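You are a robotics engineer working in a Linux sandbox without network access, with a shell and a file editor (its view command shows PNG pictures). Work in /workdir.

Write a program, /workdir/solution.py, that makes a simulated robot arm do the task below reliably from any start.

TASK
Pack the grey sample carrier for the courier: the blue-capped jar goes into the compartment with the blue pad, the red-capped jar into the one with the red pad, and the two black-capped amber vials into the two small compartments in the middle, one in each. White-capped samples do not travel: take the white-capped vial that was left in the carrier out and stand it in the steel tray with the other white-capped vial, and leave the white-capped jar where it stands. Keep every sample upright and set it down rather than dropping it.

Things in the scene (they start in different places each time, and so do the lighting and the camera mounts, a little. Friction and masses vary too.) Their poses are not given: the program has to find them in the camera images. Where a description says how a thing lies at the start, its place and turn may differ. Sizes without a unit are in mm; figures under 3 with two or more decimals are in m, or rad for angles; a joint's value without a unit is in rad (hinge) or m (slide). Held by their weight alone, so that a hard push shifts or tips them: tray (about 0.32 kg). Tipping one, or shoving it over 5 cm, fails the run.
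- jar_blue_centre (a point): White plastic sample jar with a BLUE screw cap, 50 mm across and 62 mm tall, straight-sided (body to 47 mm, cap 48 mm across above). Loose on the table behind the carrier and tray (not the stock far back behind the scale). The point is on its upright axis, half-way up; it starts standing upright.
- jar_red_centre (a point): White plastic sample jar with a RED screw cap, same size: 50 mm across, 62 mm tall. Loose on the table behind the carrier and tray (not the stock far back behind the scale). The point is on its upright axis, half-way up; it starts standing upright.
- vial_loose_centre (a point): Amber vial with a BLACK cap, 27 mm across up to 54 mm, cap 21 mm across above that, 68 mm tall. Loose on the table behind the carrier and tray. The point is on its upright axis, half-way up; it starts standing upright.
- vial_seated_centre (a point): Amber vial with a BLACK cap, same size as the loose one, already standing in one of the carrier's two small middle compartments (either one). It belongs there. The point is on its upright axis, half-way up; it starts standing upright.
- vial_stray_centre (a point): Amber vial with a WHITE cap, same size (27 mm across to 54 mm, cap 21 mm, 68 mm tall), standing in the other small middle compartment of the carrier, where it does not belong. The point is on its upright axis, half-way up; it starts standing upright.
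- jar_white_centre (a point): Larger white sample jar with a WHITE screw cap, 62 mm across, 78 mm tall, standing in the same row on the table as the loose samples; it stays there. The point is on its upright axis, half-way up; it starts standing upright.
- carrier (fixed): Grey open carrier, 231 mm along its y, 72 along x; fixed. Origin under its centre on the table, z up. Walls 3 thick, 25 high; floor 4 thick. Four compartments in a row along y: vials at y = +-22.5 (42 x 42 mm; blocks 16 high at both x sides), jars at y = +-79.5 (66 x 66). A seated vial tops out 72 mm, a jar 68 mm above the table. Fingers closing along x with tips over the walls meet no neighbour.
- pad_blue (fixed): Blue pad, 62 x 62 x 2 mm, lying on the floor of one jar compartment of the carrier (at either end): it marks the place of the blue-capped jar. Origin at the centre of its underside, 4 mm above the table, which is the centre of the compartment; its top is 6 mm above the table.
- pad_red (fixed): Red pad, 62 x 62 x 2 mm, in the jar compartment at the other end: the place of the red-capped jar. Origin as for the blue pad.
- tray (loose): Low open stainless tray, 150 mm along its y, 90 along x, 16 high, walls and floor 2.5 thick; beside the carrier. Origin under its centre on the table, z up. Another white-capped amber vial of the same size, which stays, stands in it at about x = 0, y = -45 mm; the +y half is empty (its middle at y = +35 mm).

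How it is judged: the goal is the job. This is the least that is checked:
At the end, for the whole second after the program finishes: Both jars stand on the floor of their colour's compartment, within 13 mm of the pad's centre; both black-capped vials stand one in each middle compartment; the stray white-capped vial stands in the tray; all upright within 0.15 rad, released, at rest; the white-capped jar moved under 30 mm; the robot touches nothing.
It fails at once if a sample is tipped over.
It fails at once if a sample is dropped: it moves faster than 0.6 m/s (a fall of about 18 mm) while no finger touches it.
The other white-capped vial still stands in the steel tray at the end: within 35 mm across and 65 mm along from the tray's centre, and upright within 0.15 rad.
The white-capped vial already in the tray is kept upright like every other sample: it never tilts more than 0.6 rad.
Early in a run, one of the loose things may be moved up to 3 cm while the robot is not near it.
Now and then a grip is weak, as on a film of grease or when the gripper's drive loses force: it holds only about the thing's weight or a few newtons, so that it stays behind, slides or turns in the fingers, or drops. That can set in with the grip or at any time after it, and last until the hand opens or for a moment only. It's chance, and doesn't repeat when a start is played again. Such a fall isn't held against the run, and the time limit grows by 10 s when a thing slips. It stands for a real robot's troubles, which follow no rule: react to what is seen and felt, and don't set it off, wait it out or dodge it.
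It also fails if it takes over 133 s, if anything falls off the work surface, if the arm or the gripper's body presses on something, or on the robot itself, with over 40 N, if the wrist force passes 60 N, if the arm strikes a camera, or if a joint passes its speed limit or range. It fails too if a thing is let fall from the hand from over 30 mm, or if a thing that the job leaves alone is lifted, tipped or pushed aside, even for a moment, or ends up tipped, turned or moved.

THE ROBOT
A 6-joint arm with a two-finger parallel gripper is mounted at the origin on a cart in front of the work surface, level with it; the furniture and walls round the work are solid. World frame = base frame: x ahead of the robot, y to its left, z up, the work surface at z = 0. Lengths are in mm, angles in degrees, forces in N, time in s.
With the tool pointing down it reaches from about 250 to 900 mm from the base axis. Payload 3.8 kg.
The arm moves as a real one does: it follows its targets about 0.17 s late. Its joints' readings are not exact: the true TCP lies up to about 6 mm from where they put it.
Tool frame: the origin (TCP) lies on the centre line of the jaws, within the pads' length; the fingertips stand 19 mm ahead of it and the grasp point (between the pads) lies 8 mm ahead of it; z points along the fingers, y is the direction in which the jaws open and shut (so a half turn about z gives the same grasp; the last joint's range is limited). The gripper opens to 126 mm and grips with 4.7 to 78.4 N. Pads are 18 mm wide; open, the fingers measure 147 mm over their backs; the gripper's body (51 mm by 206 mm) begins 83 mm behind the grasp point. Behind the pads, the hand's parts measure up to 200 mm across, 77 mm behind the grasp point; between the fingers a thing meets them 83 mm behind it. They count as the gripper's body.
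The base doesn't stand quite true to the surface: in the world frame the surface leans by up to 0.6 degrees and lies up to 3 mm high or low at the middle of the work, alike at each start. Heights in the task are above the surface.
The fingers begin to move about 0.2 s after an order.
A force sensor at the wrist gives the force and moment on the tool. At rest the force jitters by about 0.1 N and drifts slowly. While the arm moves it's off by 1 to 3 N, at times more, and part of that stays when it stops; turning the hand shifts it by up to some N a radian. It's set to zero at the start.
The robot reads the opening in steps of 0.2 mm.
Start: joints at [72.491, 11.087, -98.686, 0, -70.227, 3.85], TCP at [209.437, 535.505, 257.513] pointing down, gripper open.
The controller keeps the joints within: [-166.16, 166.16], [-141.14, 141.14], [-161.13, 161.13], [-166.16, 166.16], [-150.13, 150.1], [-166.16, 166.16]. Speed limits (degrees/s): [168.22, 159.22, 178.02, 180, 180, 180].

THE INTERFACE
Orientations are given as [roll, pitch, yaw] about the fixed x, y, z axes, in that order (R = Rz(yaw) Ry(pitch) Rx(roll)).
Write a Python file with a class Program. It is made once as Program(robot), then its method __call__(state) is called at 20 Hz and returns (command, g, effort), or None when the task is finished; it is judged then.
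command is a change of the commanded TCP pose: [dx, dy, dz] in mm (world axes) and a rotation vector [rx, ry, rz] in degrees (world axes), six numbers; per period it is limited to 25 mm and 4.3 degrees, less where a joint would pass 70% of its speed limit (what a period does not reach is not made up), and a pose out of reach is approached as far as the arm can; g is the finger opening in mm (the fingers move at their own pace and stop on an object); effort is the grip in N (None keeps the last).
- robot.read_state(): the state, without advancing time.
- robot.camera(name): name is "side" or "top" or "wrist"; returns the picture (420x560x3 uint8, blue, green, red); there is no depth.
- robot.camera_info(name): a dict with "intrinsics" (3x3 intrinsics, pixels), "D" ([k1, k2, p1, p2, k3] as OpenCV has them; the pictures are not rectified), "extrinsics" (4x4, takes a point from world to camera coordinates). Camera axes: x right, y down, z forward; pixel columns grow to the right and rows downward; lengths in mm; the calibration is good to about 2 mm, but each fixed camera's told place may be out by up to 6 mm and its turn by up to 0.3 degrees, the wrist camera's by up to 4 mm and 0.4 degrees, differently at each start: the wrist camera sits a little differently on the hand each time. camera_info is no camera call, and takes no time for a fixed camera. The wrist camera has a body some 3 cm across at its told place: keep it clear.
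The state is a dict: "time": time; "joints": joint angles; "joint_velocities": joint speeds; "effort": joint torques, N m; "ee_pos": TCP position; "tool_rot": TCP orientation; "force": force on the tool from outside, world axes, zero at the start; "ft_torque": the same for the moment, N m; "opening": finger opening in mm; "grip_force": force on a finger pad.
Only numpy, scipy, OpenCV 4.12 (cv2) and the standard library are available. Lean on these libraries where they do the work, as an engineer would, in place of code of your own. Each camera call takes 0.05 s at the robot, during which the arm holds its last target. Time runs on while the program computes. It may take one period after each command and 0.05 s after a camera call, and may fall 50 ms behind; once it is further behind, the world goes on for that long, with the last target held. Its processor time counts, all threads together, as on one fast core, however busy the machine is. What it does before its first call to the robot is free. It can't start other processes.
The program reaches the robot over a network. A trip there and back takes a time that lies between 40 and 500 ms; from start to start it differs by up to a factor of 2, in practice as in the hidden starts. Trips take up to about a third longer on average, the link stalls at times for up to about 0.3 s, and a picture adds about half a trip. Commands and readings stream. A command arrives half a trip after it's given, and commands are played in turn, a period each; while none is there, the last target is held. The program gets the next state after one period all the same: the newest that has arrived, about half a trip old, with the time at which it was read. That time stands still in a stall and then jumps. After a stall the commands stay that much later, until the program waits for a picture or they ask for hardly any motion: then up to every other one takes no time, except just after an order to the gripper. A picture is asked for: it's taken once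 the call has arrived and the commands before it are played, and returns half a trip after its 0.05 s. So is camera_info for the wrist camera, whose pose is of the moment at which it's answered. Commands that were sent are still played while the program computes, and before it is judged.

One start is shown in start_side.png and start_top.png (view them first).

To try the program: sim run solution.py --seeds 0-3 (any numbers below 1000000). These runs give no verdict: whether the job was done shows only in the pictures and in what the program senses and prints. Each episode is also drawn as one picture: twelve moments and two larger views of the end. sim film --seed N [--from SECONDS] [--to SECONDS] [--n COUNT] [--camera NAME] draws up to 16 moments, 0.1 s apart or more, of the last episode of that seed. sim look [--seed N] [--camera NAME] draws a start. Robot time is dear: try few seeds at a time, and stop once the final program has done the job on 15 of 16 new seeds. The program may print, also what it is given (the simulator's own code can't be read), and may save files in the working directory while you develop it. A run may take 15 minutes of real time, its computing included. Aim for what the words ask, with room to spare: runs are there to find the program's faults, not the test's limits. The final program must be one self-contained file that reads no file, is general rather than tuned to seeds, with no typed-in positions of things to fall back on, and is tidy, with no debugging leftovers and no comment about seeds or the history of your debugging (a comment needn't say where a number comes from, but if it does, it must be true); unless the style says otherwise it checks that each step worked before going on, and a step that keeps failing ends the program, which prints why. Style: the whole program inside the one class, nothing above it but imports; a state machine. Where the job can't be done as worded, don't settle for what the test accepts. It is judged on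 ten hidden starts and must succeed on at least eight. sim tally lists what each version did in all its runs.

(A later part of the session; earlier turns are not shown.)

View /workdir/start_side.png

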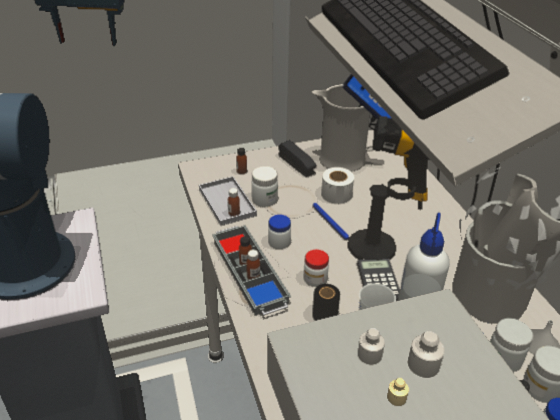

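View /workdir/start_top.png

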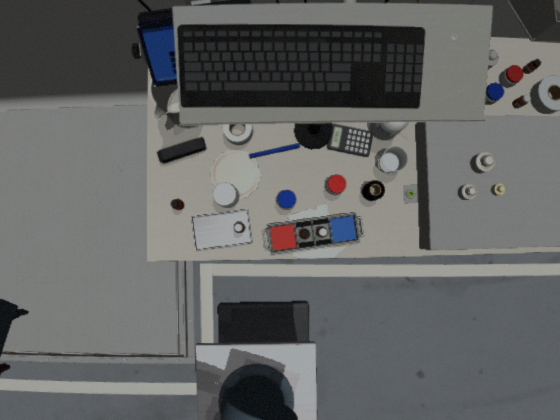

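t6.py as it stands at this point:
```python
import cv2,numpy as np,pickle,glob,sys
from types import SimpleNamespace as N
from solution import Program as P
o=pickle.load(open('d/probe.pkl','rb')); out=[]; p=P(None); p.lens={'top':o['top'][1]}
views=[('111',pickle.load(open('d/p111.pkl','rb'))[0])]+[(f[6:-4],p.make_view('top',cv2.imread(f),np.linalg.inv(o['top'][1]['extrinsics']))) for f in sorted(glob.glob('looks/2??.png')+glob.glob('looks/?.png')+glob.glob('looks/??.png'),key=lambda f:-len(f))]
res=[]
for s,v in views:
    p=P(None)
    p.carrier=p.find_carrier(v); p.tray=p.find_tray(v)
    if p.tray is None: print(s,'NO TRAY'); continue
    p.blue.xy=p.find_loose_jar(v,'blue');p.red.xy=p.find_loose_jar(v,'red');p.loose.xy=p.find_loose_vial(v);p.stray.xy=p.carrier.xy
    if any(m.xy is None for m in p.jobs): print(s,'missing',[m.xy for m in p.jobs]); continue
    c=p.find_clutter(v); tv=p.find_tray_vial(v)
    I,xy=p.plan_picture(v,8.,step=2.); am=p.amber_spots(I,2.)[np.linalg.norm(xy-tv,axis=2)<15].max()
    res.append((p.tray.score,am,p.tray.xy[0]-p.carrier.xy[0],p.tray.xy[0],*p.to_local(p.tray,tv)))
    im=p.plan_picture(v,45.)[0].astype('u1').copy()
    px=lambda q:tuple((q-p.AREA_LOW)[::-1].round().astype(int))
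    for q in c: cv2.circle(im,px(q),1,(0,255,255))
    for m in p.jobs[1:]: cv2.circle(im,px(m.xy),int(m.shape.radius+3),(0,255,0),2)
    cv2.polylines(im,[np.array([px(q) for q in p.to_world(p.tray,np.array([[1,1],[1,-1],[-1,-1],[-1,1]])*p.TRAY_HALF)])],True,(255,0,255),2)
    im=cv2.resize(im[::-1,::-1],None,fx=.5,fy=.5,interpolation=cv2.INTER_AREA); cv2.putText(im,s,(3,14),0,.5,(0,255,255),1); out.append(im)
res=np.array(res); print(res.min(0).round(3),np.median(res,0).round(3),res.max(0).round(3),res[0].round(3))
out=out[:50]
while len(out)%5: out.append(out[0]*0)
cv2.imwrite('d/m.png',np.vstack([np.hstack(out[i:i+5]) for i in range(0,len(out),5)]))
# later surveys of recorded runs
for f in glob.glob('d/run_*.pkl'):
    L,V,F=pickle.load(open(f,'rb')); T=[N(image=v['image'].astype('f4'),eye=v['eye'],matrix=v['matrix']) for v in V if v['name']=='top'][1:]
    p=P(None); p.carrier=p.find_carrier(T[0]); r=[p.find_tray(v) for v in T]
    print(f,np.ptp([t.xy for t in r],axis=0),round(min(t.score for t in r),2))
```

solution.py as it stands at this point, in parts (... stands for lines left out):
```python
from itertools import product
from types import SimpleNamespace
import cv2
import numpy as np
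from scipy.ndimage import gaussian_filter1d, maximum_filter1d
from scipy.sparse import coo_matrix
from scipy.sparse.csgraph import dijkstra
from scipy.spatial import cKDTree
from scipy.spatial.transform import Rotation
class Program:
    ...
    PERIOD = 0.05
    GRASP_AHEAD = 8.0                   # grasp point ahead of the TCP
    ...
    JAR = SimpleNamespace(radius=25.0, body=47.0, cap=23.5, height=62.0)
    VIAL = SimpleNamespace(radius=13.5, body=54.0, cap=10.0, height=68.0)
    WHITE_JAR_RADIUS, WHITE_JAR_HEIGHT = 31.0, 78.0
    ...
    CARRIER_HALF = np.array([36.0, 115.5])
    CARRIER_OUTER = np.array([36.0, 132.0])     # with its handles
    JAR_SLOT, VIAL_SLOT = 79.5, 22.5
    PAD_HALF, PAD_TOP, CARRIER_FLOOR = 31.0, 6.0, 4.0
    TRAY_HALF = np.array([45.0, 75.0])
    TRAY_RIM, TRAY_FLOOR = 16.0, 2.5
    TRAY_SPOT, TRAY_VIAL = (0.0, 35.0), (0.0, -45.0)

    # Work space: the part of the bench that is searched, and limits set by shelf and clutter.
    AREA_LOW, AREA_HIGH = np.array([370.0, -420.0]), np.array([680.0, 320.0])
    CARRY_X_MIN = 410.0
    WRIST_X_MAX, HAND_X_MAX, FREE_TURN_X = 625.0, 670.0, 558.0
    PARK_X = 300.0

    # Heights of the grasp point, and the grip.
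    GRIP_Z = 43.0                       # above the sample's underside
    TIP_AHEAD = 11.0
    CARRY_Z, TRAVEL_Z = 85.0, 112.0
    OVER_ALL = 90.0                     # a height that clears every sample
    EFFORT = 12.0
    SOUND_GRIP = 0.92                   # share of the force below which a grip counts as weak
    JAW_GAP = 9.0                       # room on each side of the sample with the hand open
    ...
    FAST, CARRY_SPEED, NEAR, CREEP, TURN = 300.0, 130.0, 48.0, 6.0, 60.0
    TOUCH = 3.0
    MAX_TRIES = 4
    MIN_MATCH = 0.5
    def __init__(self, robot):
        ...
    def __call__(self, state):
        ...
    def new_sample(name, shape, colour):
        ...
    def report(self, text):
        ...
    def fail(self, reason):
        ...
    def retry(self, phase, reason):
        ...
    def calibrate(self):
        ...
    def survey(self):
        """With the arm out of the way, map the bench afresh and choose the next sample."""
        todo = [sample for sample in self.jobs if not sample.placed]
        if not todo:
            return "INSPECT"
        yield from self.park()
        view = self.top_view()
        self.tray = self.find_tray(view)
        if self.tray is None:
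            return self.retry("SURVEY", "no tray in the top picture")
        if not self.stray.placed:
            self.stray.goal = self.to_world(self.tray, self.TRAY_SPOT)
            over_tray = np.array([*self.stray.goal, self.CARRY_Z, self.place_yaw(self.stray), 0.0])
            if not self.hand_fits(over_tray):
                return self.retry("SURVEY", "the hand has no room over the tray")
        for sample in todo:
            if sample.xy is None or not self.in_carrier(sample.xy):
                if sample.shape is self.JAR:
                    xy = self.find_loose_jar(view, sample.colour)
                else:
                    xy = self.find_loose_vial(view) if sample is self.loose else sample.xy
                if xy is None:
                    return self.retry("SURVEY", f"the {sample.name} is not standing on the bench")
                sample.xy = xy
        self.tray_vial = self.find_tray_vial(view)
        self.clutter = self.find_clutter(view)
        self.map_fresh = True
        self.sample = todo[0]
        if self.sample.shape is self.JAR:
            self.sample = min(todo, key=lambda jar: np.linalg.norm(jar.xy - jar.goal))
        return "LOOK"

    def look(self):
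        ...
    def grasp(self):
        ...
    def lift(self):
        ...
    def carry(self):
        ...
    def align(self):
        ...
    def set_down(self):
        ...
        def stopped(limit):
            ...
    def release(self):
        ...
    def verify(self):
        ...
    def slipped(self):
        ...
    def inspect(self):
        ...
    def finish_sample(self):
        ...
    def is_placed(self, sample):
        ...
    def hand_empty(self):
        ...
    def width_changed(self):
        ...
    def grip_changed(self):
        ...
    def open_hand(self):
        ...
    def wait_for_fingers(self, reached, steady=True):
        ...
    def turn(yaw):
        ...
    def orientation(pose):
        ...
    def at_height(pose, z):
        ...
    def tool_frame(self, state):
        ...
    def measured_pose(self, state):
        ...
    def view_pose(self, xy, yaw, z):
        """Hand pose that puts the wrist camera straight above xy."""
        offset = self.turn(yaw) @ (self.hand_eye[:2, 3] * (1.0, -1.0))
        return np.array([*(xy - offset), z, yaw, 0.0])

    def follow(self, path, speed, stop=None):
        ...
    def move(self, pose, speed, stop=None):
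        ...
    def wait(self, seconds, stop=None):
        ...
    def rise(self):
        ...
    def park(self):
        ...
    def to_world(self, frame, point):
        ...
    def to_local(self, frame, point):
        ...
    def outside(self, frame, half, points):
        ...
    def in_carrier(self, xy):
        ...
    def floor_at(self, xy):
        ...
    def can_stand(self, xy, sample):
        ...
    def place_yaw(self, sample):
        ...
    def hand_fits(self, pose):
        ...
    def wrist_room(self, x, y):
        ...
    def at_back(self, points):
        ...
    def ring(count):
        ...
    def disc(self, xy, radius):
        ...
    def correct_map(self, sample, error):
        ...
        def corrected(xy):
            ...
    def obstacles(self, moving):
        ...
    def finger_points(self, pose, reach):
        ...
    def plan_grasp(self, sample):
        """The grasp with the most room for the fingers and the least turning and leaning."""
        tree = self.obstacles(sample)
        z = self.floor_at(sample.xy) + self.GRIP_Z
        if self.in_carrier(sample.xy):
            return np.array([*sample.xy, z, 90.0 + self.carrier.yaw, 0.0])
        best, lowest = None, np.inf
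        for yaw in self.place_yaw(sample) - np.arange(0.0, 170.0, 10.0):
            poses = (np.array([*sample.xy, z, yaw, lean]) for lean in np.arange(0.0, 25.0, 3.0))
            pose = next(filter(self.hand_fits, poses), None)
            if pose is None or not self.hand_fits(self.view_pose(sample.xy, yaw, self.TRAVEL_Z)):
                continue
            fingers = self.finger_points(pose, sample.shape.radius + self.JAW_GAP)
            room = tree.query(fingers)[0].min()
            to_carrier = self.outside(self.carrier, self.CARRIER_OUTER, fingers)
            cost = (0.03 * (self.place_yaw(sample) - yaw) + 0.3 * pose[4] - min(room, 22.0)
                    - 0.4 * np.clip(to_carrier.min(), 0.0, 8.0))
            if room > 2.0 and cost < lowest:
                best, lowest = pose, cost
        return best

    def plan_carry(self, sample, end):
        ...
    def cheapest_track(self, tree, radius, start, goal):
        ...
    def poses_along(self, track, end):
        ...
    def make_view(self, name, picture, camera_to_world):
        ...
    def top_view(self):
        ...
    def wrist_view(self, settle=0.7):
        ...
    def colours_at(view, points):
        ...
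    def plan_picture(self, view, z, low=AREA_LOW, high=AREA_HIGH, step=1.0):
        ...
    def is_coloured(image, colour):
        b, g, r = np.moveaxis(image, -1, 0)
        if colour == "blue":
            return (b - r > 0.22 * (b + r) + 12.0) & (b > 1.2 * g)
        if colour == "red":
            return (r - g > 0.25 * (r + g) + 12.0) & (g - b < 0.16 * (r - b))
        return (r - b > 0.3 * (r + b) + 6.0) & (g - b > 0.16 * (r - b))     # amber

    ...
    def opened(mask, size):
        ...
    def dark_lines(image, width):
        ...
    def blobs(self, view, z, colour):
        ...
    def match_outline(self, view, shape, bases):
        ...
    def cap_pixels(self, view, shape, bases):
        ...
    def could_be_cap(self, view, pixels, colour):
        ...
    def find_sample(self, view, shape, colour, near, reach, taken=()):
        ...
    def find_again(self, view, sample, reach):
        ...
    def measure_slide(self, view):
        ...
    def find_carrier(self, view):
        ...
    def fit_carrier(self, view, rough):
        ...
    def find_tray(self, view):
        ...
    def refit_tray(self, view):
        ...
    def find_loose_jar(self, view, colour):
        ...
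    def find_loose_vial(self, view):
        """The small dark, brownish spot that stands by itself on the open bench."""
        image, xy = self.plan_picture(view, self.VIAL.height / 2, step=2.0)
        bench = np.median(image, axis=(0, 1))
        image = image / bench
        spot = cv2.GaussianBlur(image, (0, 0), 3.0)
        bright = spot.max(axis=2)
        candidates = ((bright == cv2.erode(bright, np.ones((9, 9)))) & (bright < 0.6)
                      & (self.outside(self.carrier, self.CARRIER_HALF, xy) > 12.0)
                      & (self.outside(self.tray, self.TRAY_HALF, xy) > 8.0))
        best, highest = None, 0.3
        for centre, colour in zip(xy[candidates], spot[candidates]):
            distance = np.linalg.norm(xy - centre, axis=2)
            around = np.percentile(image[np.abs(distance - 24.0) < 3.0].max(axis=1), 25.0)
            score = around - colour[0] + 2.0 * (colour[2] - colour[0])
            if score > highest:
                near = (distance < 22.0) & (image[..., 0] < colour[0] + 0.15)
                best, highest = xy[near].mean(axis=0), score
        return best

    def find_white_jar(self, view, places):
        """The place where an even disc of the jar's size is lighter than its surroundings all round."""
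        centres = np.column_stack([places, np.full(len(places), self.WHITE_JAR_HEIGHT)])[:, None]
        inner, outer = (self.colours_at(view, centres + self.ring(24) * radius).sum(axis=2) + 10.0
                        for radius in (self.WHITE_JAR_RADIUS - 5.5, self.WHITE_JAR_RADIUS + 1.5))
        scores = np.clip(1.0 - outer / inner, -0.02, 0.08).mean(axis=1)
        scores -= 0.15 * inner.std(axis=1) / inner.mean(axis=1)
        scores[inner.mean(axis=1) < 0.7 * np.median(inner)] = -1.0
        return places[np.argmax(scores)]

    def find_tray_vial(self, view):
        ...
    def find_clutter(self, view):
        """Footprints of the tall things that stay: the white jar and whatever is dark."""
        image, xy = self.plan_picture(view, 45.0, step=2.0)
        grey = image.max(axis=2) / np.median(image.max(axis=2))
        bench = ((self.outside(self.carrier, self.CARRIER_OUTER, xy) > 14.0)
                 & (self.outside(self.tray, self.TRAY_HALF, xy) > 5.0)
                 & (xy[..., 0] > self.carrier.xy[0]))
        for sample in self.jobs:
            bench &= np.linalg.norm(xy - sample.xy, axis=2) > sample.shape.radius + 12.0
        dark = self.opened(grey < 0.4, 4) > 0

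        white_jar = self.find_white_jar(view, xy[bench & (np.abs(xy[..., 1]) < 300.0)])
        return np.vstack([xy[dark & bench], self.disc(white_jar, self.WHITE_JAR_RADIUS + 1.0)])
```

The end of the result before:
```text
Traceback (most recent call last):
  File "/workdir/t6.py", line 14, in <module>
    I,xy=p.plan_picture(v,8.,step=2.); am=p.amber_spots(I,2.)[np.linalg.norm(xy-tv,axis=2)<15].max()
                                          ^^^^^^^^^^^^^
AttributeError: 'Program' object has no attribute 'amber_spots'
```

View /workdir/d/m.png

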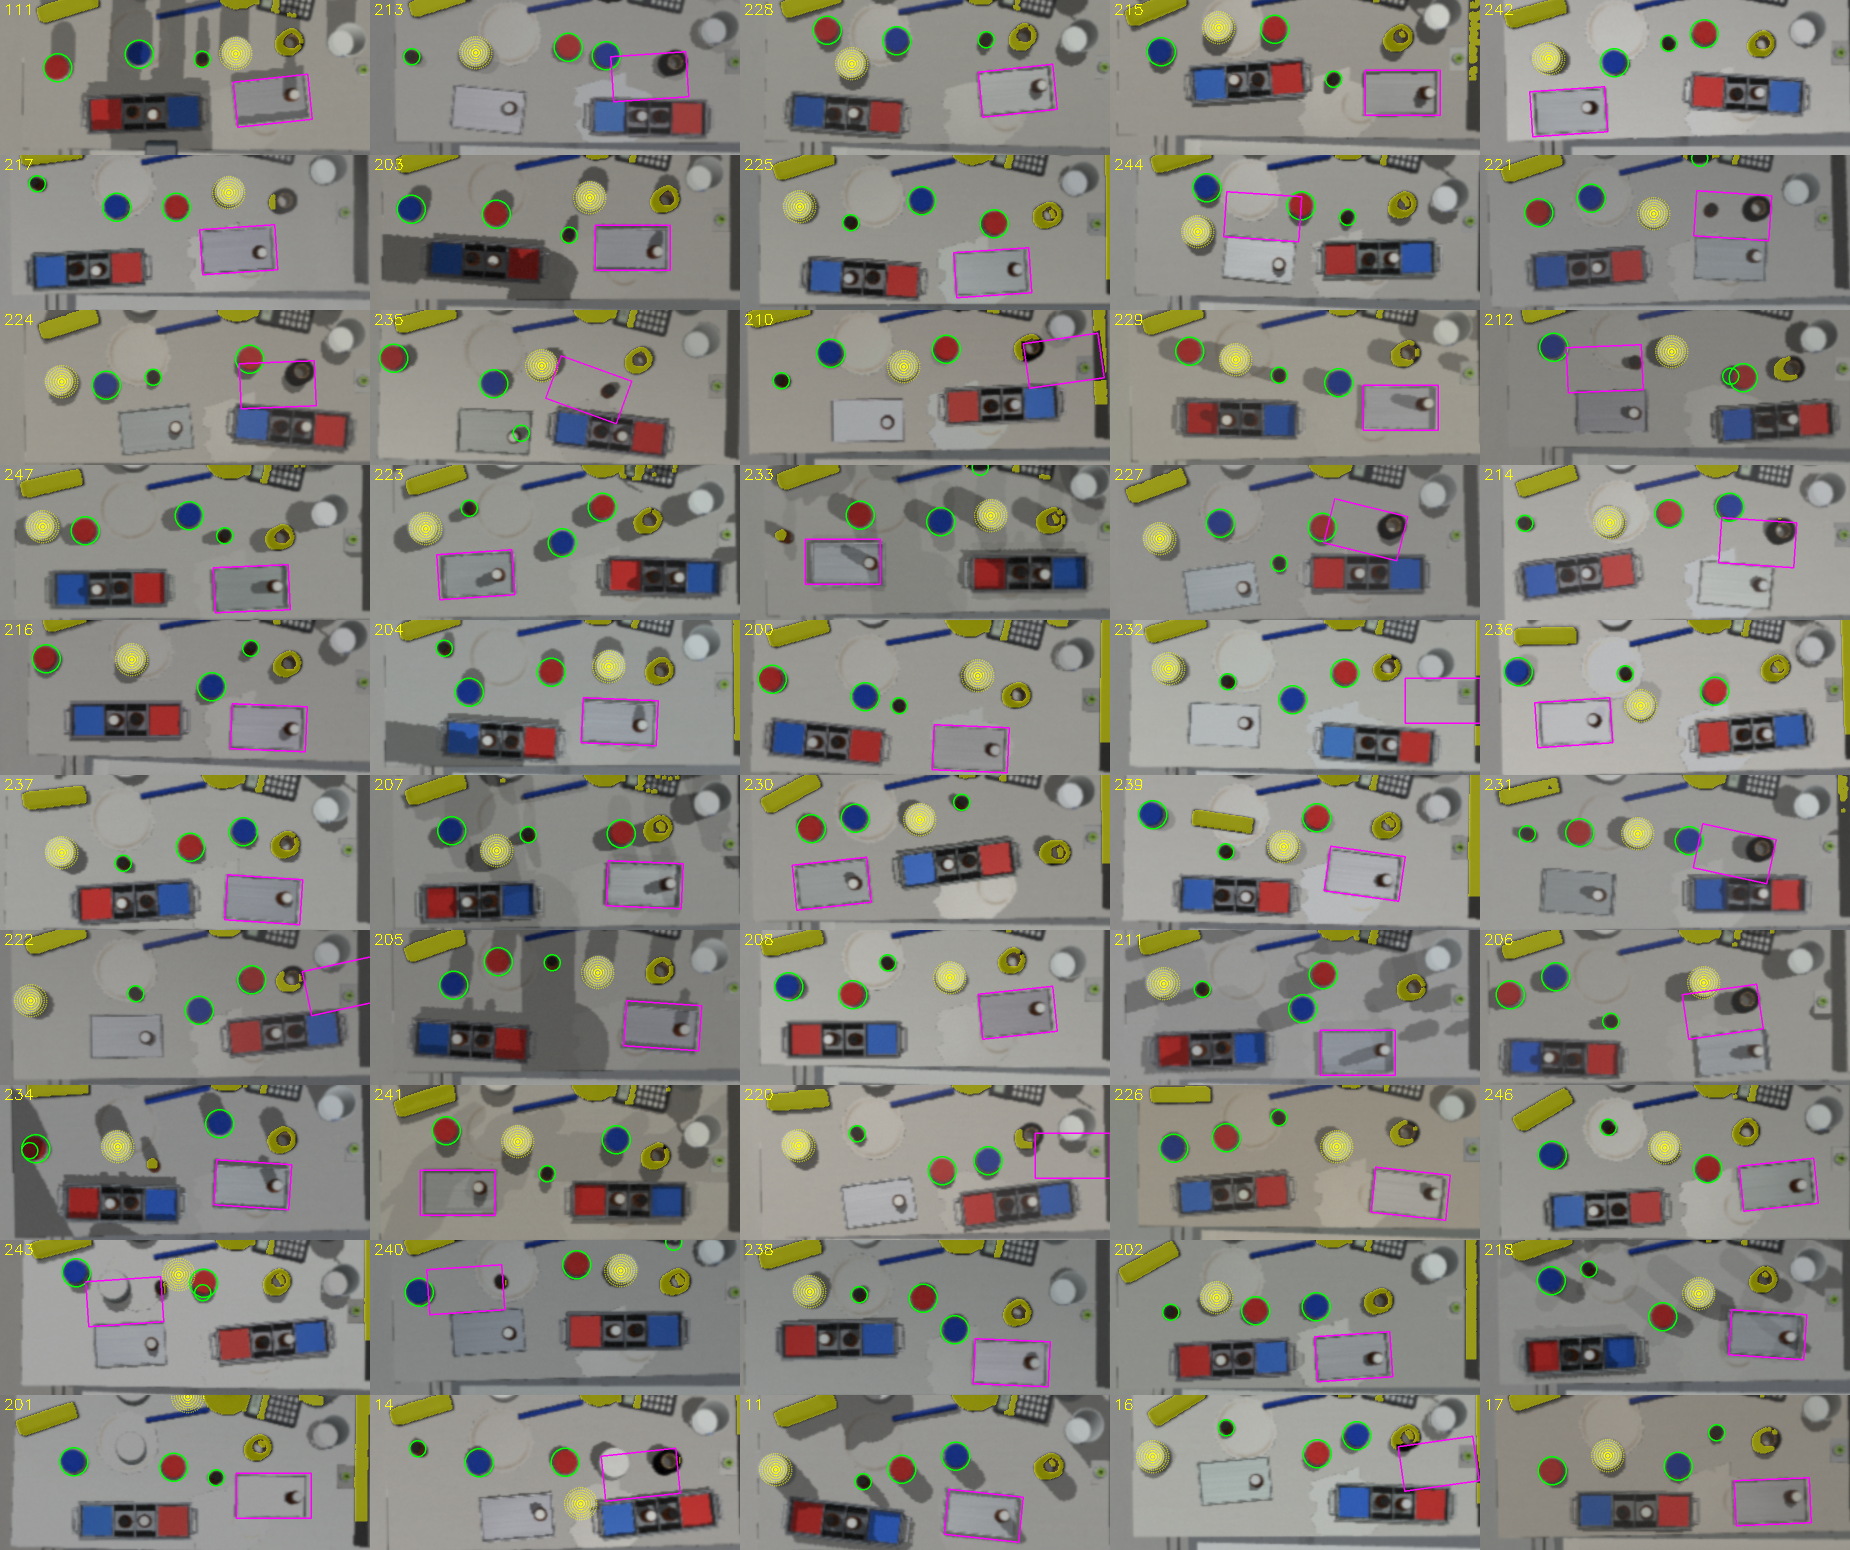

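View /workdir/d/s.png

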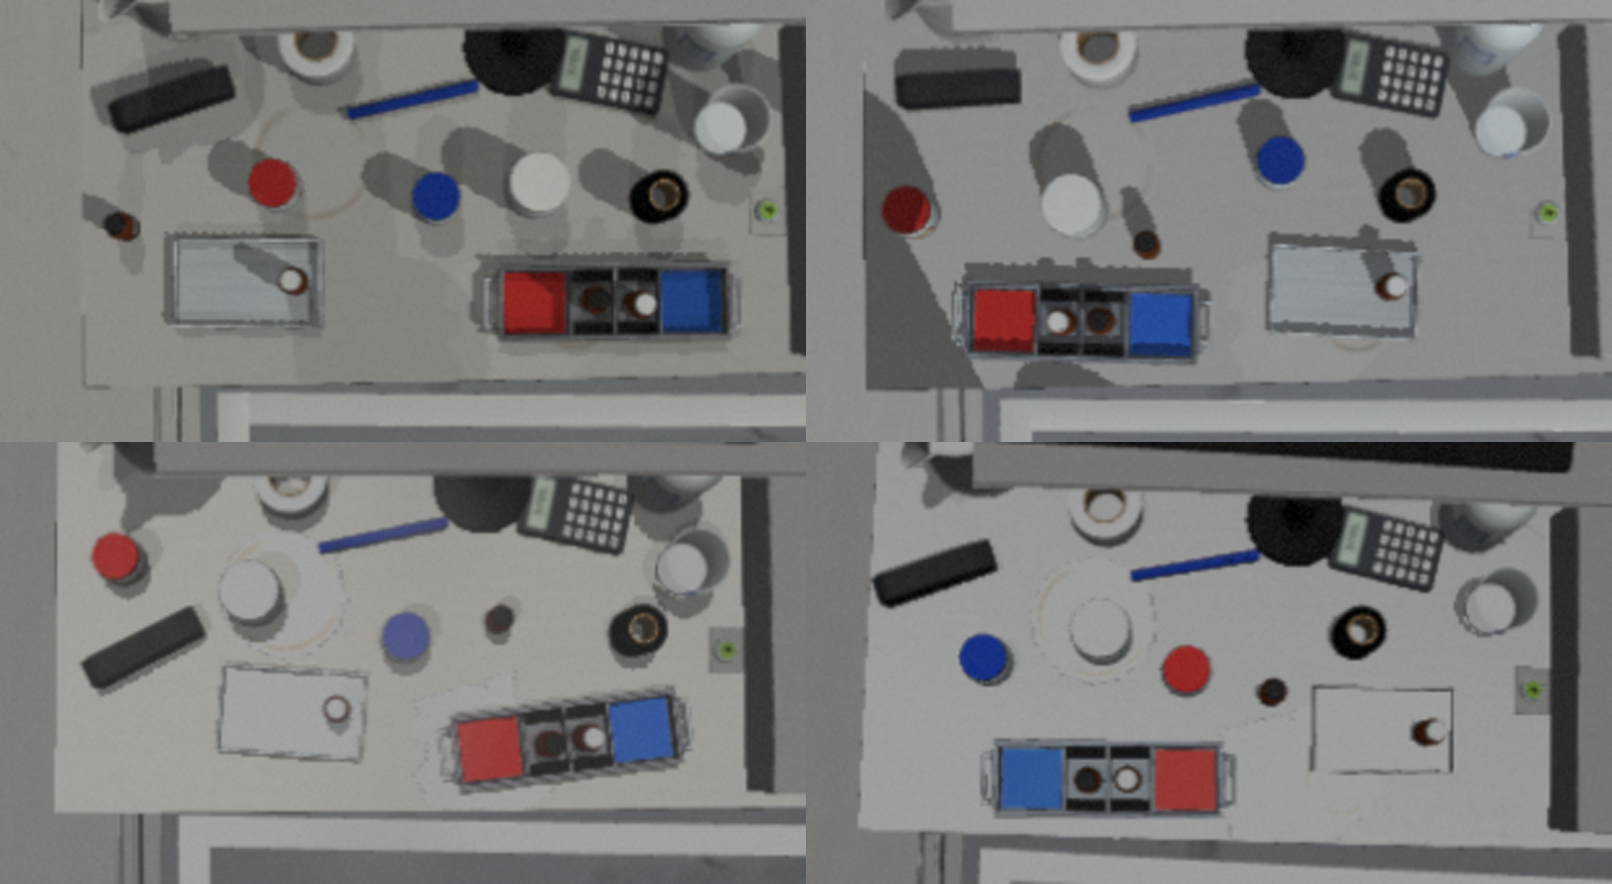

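```bash
cd /workdir; python3 - <<'E'
s=open('solution.py').read()
def R(a,b):
    global s
    assert s.count(a)==1,a
    s=s.replace(a,b)
def B(a,b,new):
    global s
    i=s.index(a); j=s.index(b,i); s=s[:i]+new+s[j:]
R("np.array([680.0, 320.0])","np.array([704.0, 320.0])")
R("(b - r > 0.22 * (b + r) + 12.0)","(b - r > 0.14 * (b + r) + 12.0)")
R("(r - g > 0.25 * (r + g) + 12.0)","(r - g > 0.19 * (r + g) + 12.0)")
R('''        for sample in todo:
            if sample.xy is None or''','''        for sample in reversed(todo):       # jars first: the search for the vial skips them
            if sample.xy is None or''')
R('''                      & (self.outside(self.tray, self.TRAY_HALF, xy) > 8.0))
''','''                      & (self.outside(self.tray, self.TRAY_HALF, xy) > 8.0)
                      & (xy[..., 0] < self.HAND_X_MAX))
        for jar in (self.blue, self.red):
            candidates &= np.linalg.norm(xy - jar.xy, axis=2) > self.JAR.radius + 8.0
''')
R("(bright < 0.6)","(bright < 0.7)")
R("best, highest = None, 0.3","best, highest = None, 0.2")
R('''        inner, outer = (self.colours_at(view, centres + self.ring(24) * radius).sum(axis=2) + 10.0
                        for radius in (self.WHITE_JAR_RADIUS - 5.5, self.WHITE_JAR_RADIUS + 1.5))
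        scores = np.clip(1.0 - outer / inner, -0.02, 0.08).mean(axis=1)
''','''        inner, *outer = (self.colours_at(view, centres + self.ring(24) * radius).sum(axis=2) + 10.0
                         for radius in self.WHITE_JAR_RADIUS + np.array([-5.5, -1.0, 2.0]))
        scores = np.clip(1.0 - np.minimum(*outer) / inner, -0.02, 0.08).mean(axis=1)
''')
R("        white_jar = self.find_white_jar(view, xy[bench & (np.abs(xy[..., 1]) < 300.0)])","        row = bench & (xy[..., 0] < self.HAND_X_MAX) & (np.abs(xy[..., 1]) < 300.0)\n        white_jar = self.find_white_jar(view, xy[row])")
R('''puts the wrist camera straight above xy."""
''','''puts the wrist camera straight above xy, or as far back as it may go."""
        xy = np.minimum(xy, (self.HAND_X_MAX - 20.0, np.inf))
''')
R("np.arange(0.0, 25.0, 3.0)","np.arange(0.0, 31.0, 3.0)")
open('solution.py','w').write(s)
t=open('t6.py').read()
t=t.replace("I,xy=p.plan_picture(v,8.,step=2.); am=p.amber_spots(I,2.)[np.linalg.norm(xy-tv,axis=2)<15].max()","""am=max(m.xy[0] for m in p.jobs); p.clutter=c; p.tray_vial=tv; p.seated.xy=p.carrier.xy; p.hand_eye=np.eye(4); p.hand_eye[:3,3]=76,-5,-160
    for m in p.jobs[1:]:
        g=p.plan_grasp(m)
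        if g is None: print(s,'no grasp',m.name,m.xy)
        else:
            room=p.obstacles(m).query(p.finger_points(g,m.shape.radius+9))[0].min()
            if room<12 or g[4]>18: print(s,m.name,g.round(),round(room))""")
t=t.replace("out=out[:50]","out=out[int(sys.argv[1]):][:50]")
open('t6.py','w').write(t)
E
for s in $(seq 248 280); do f=$(sim look --seed $s --camera top | awk '{print $NF}'); cp $f looks/$s.png; done
python3 t6.py 50 >/dev/null; cp d/m.png d/s.png; python3 t6.py 0
```

View /workdir/d/m.png

View /workdir/d/s.png

```text
228 loose vial [ 600. -173.   43.  -44.   21.] 18
263 loose vial [647. 244.  43.   0.  24.] 16
216 no grasp loose vial [ 622.75       -182.13235294]
219 red-capped jar [646. 235.  43.  17.  24.] 45
240 red-capped jar [630. -94.  43. -10.  18.] 9
Traceback (most recent call last):
  File "/workdir/t6.py", line 11, in <module>
    p.blue.xy=p.find_loose_jar(v,'blue');p.red.xy=p.find_loose_jar(v,'red');p.loose.xy=p.find_loose_vial(v);p.stray.xy=p.carrier.xy
                                                                                       ~~~~~~~~~~~~~~~~~^^^
  File "/workdir/solution.py", line 884, in find_loose_vial
    candidates &= np.linalg.norm(xy - jar.xy, axis=2) > self.JAR.radius + 8.0
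                                 ~~~^~~~~~~~
TypeError: unsupported operand type(s) for -: 'float' and 'NoneType'
Traceback (most recent call last):
  File "/workdir/t6.py", line 11, in <module>
    p.blue.xy=p.find_loose_jar(v,'blue');p.red.xy=p.find_loose_jar(v,'red');p.loose.xy=p.find_loose_vial(v);p.stray.xy=p.carrier.xy
                                                                                       ~~~~~~~~~~~~~~~~~^^^
  File "/workdir/solution.py", line 884, in find_loose_vial
    candidates &= np.linalg.norm(xy - jar.xy, axis=2) > self.JAR.radius + 8.0
                                 ~~~^~~~~~~~
TypeError: unsupported operand type(s) for -: 'float' and 'NoneType'
```

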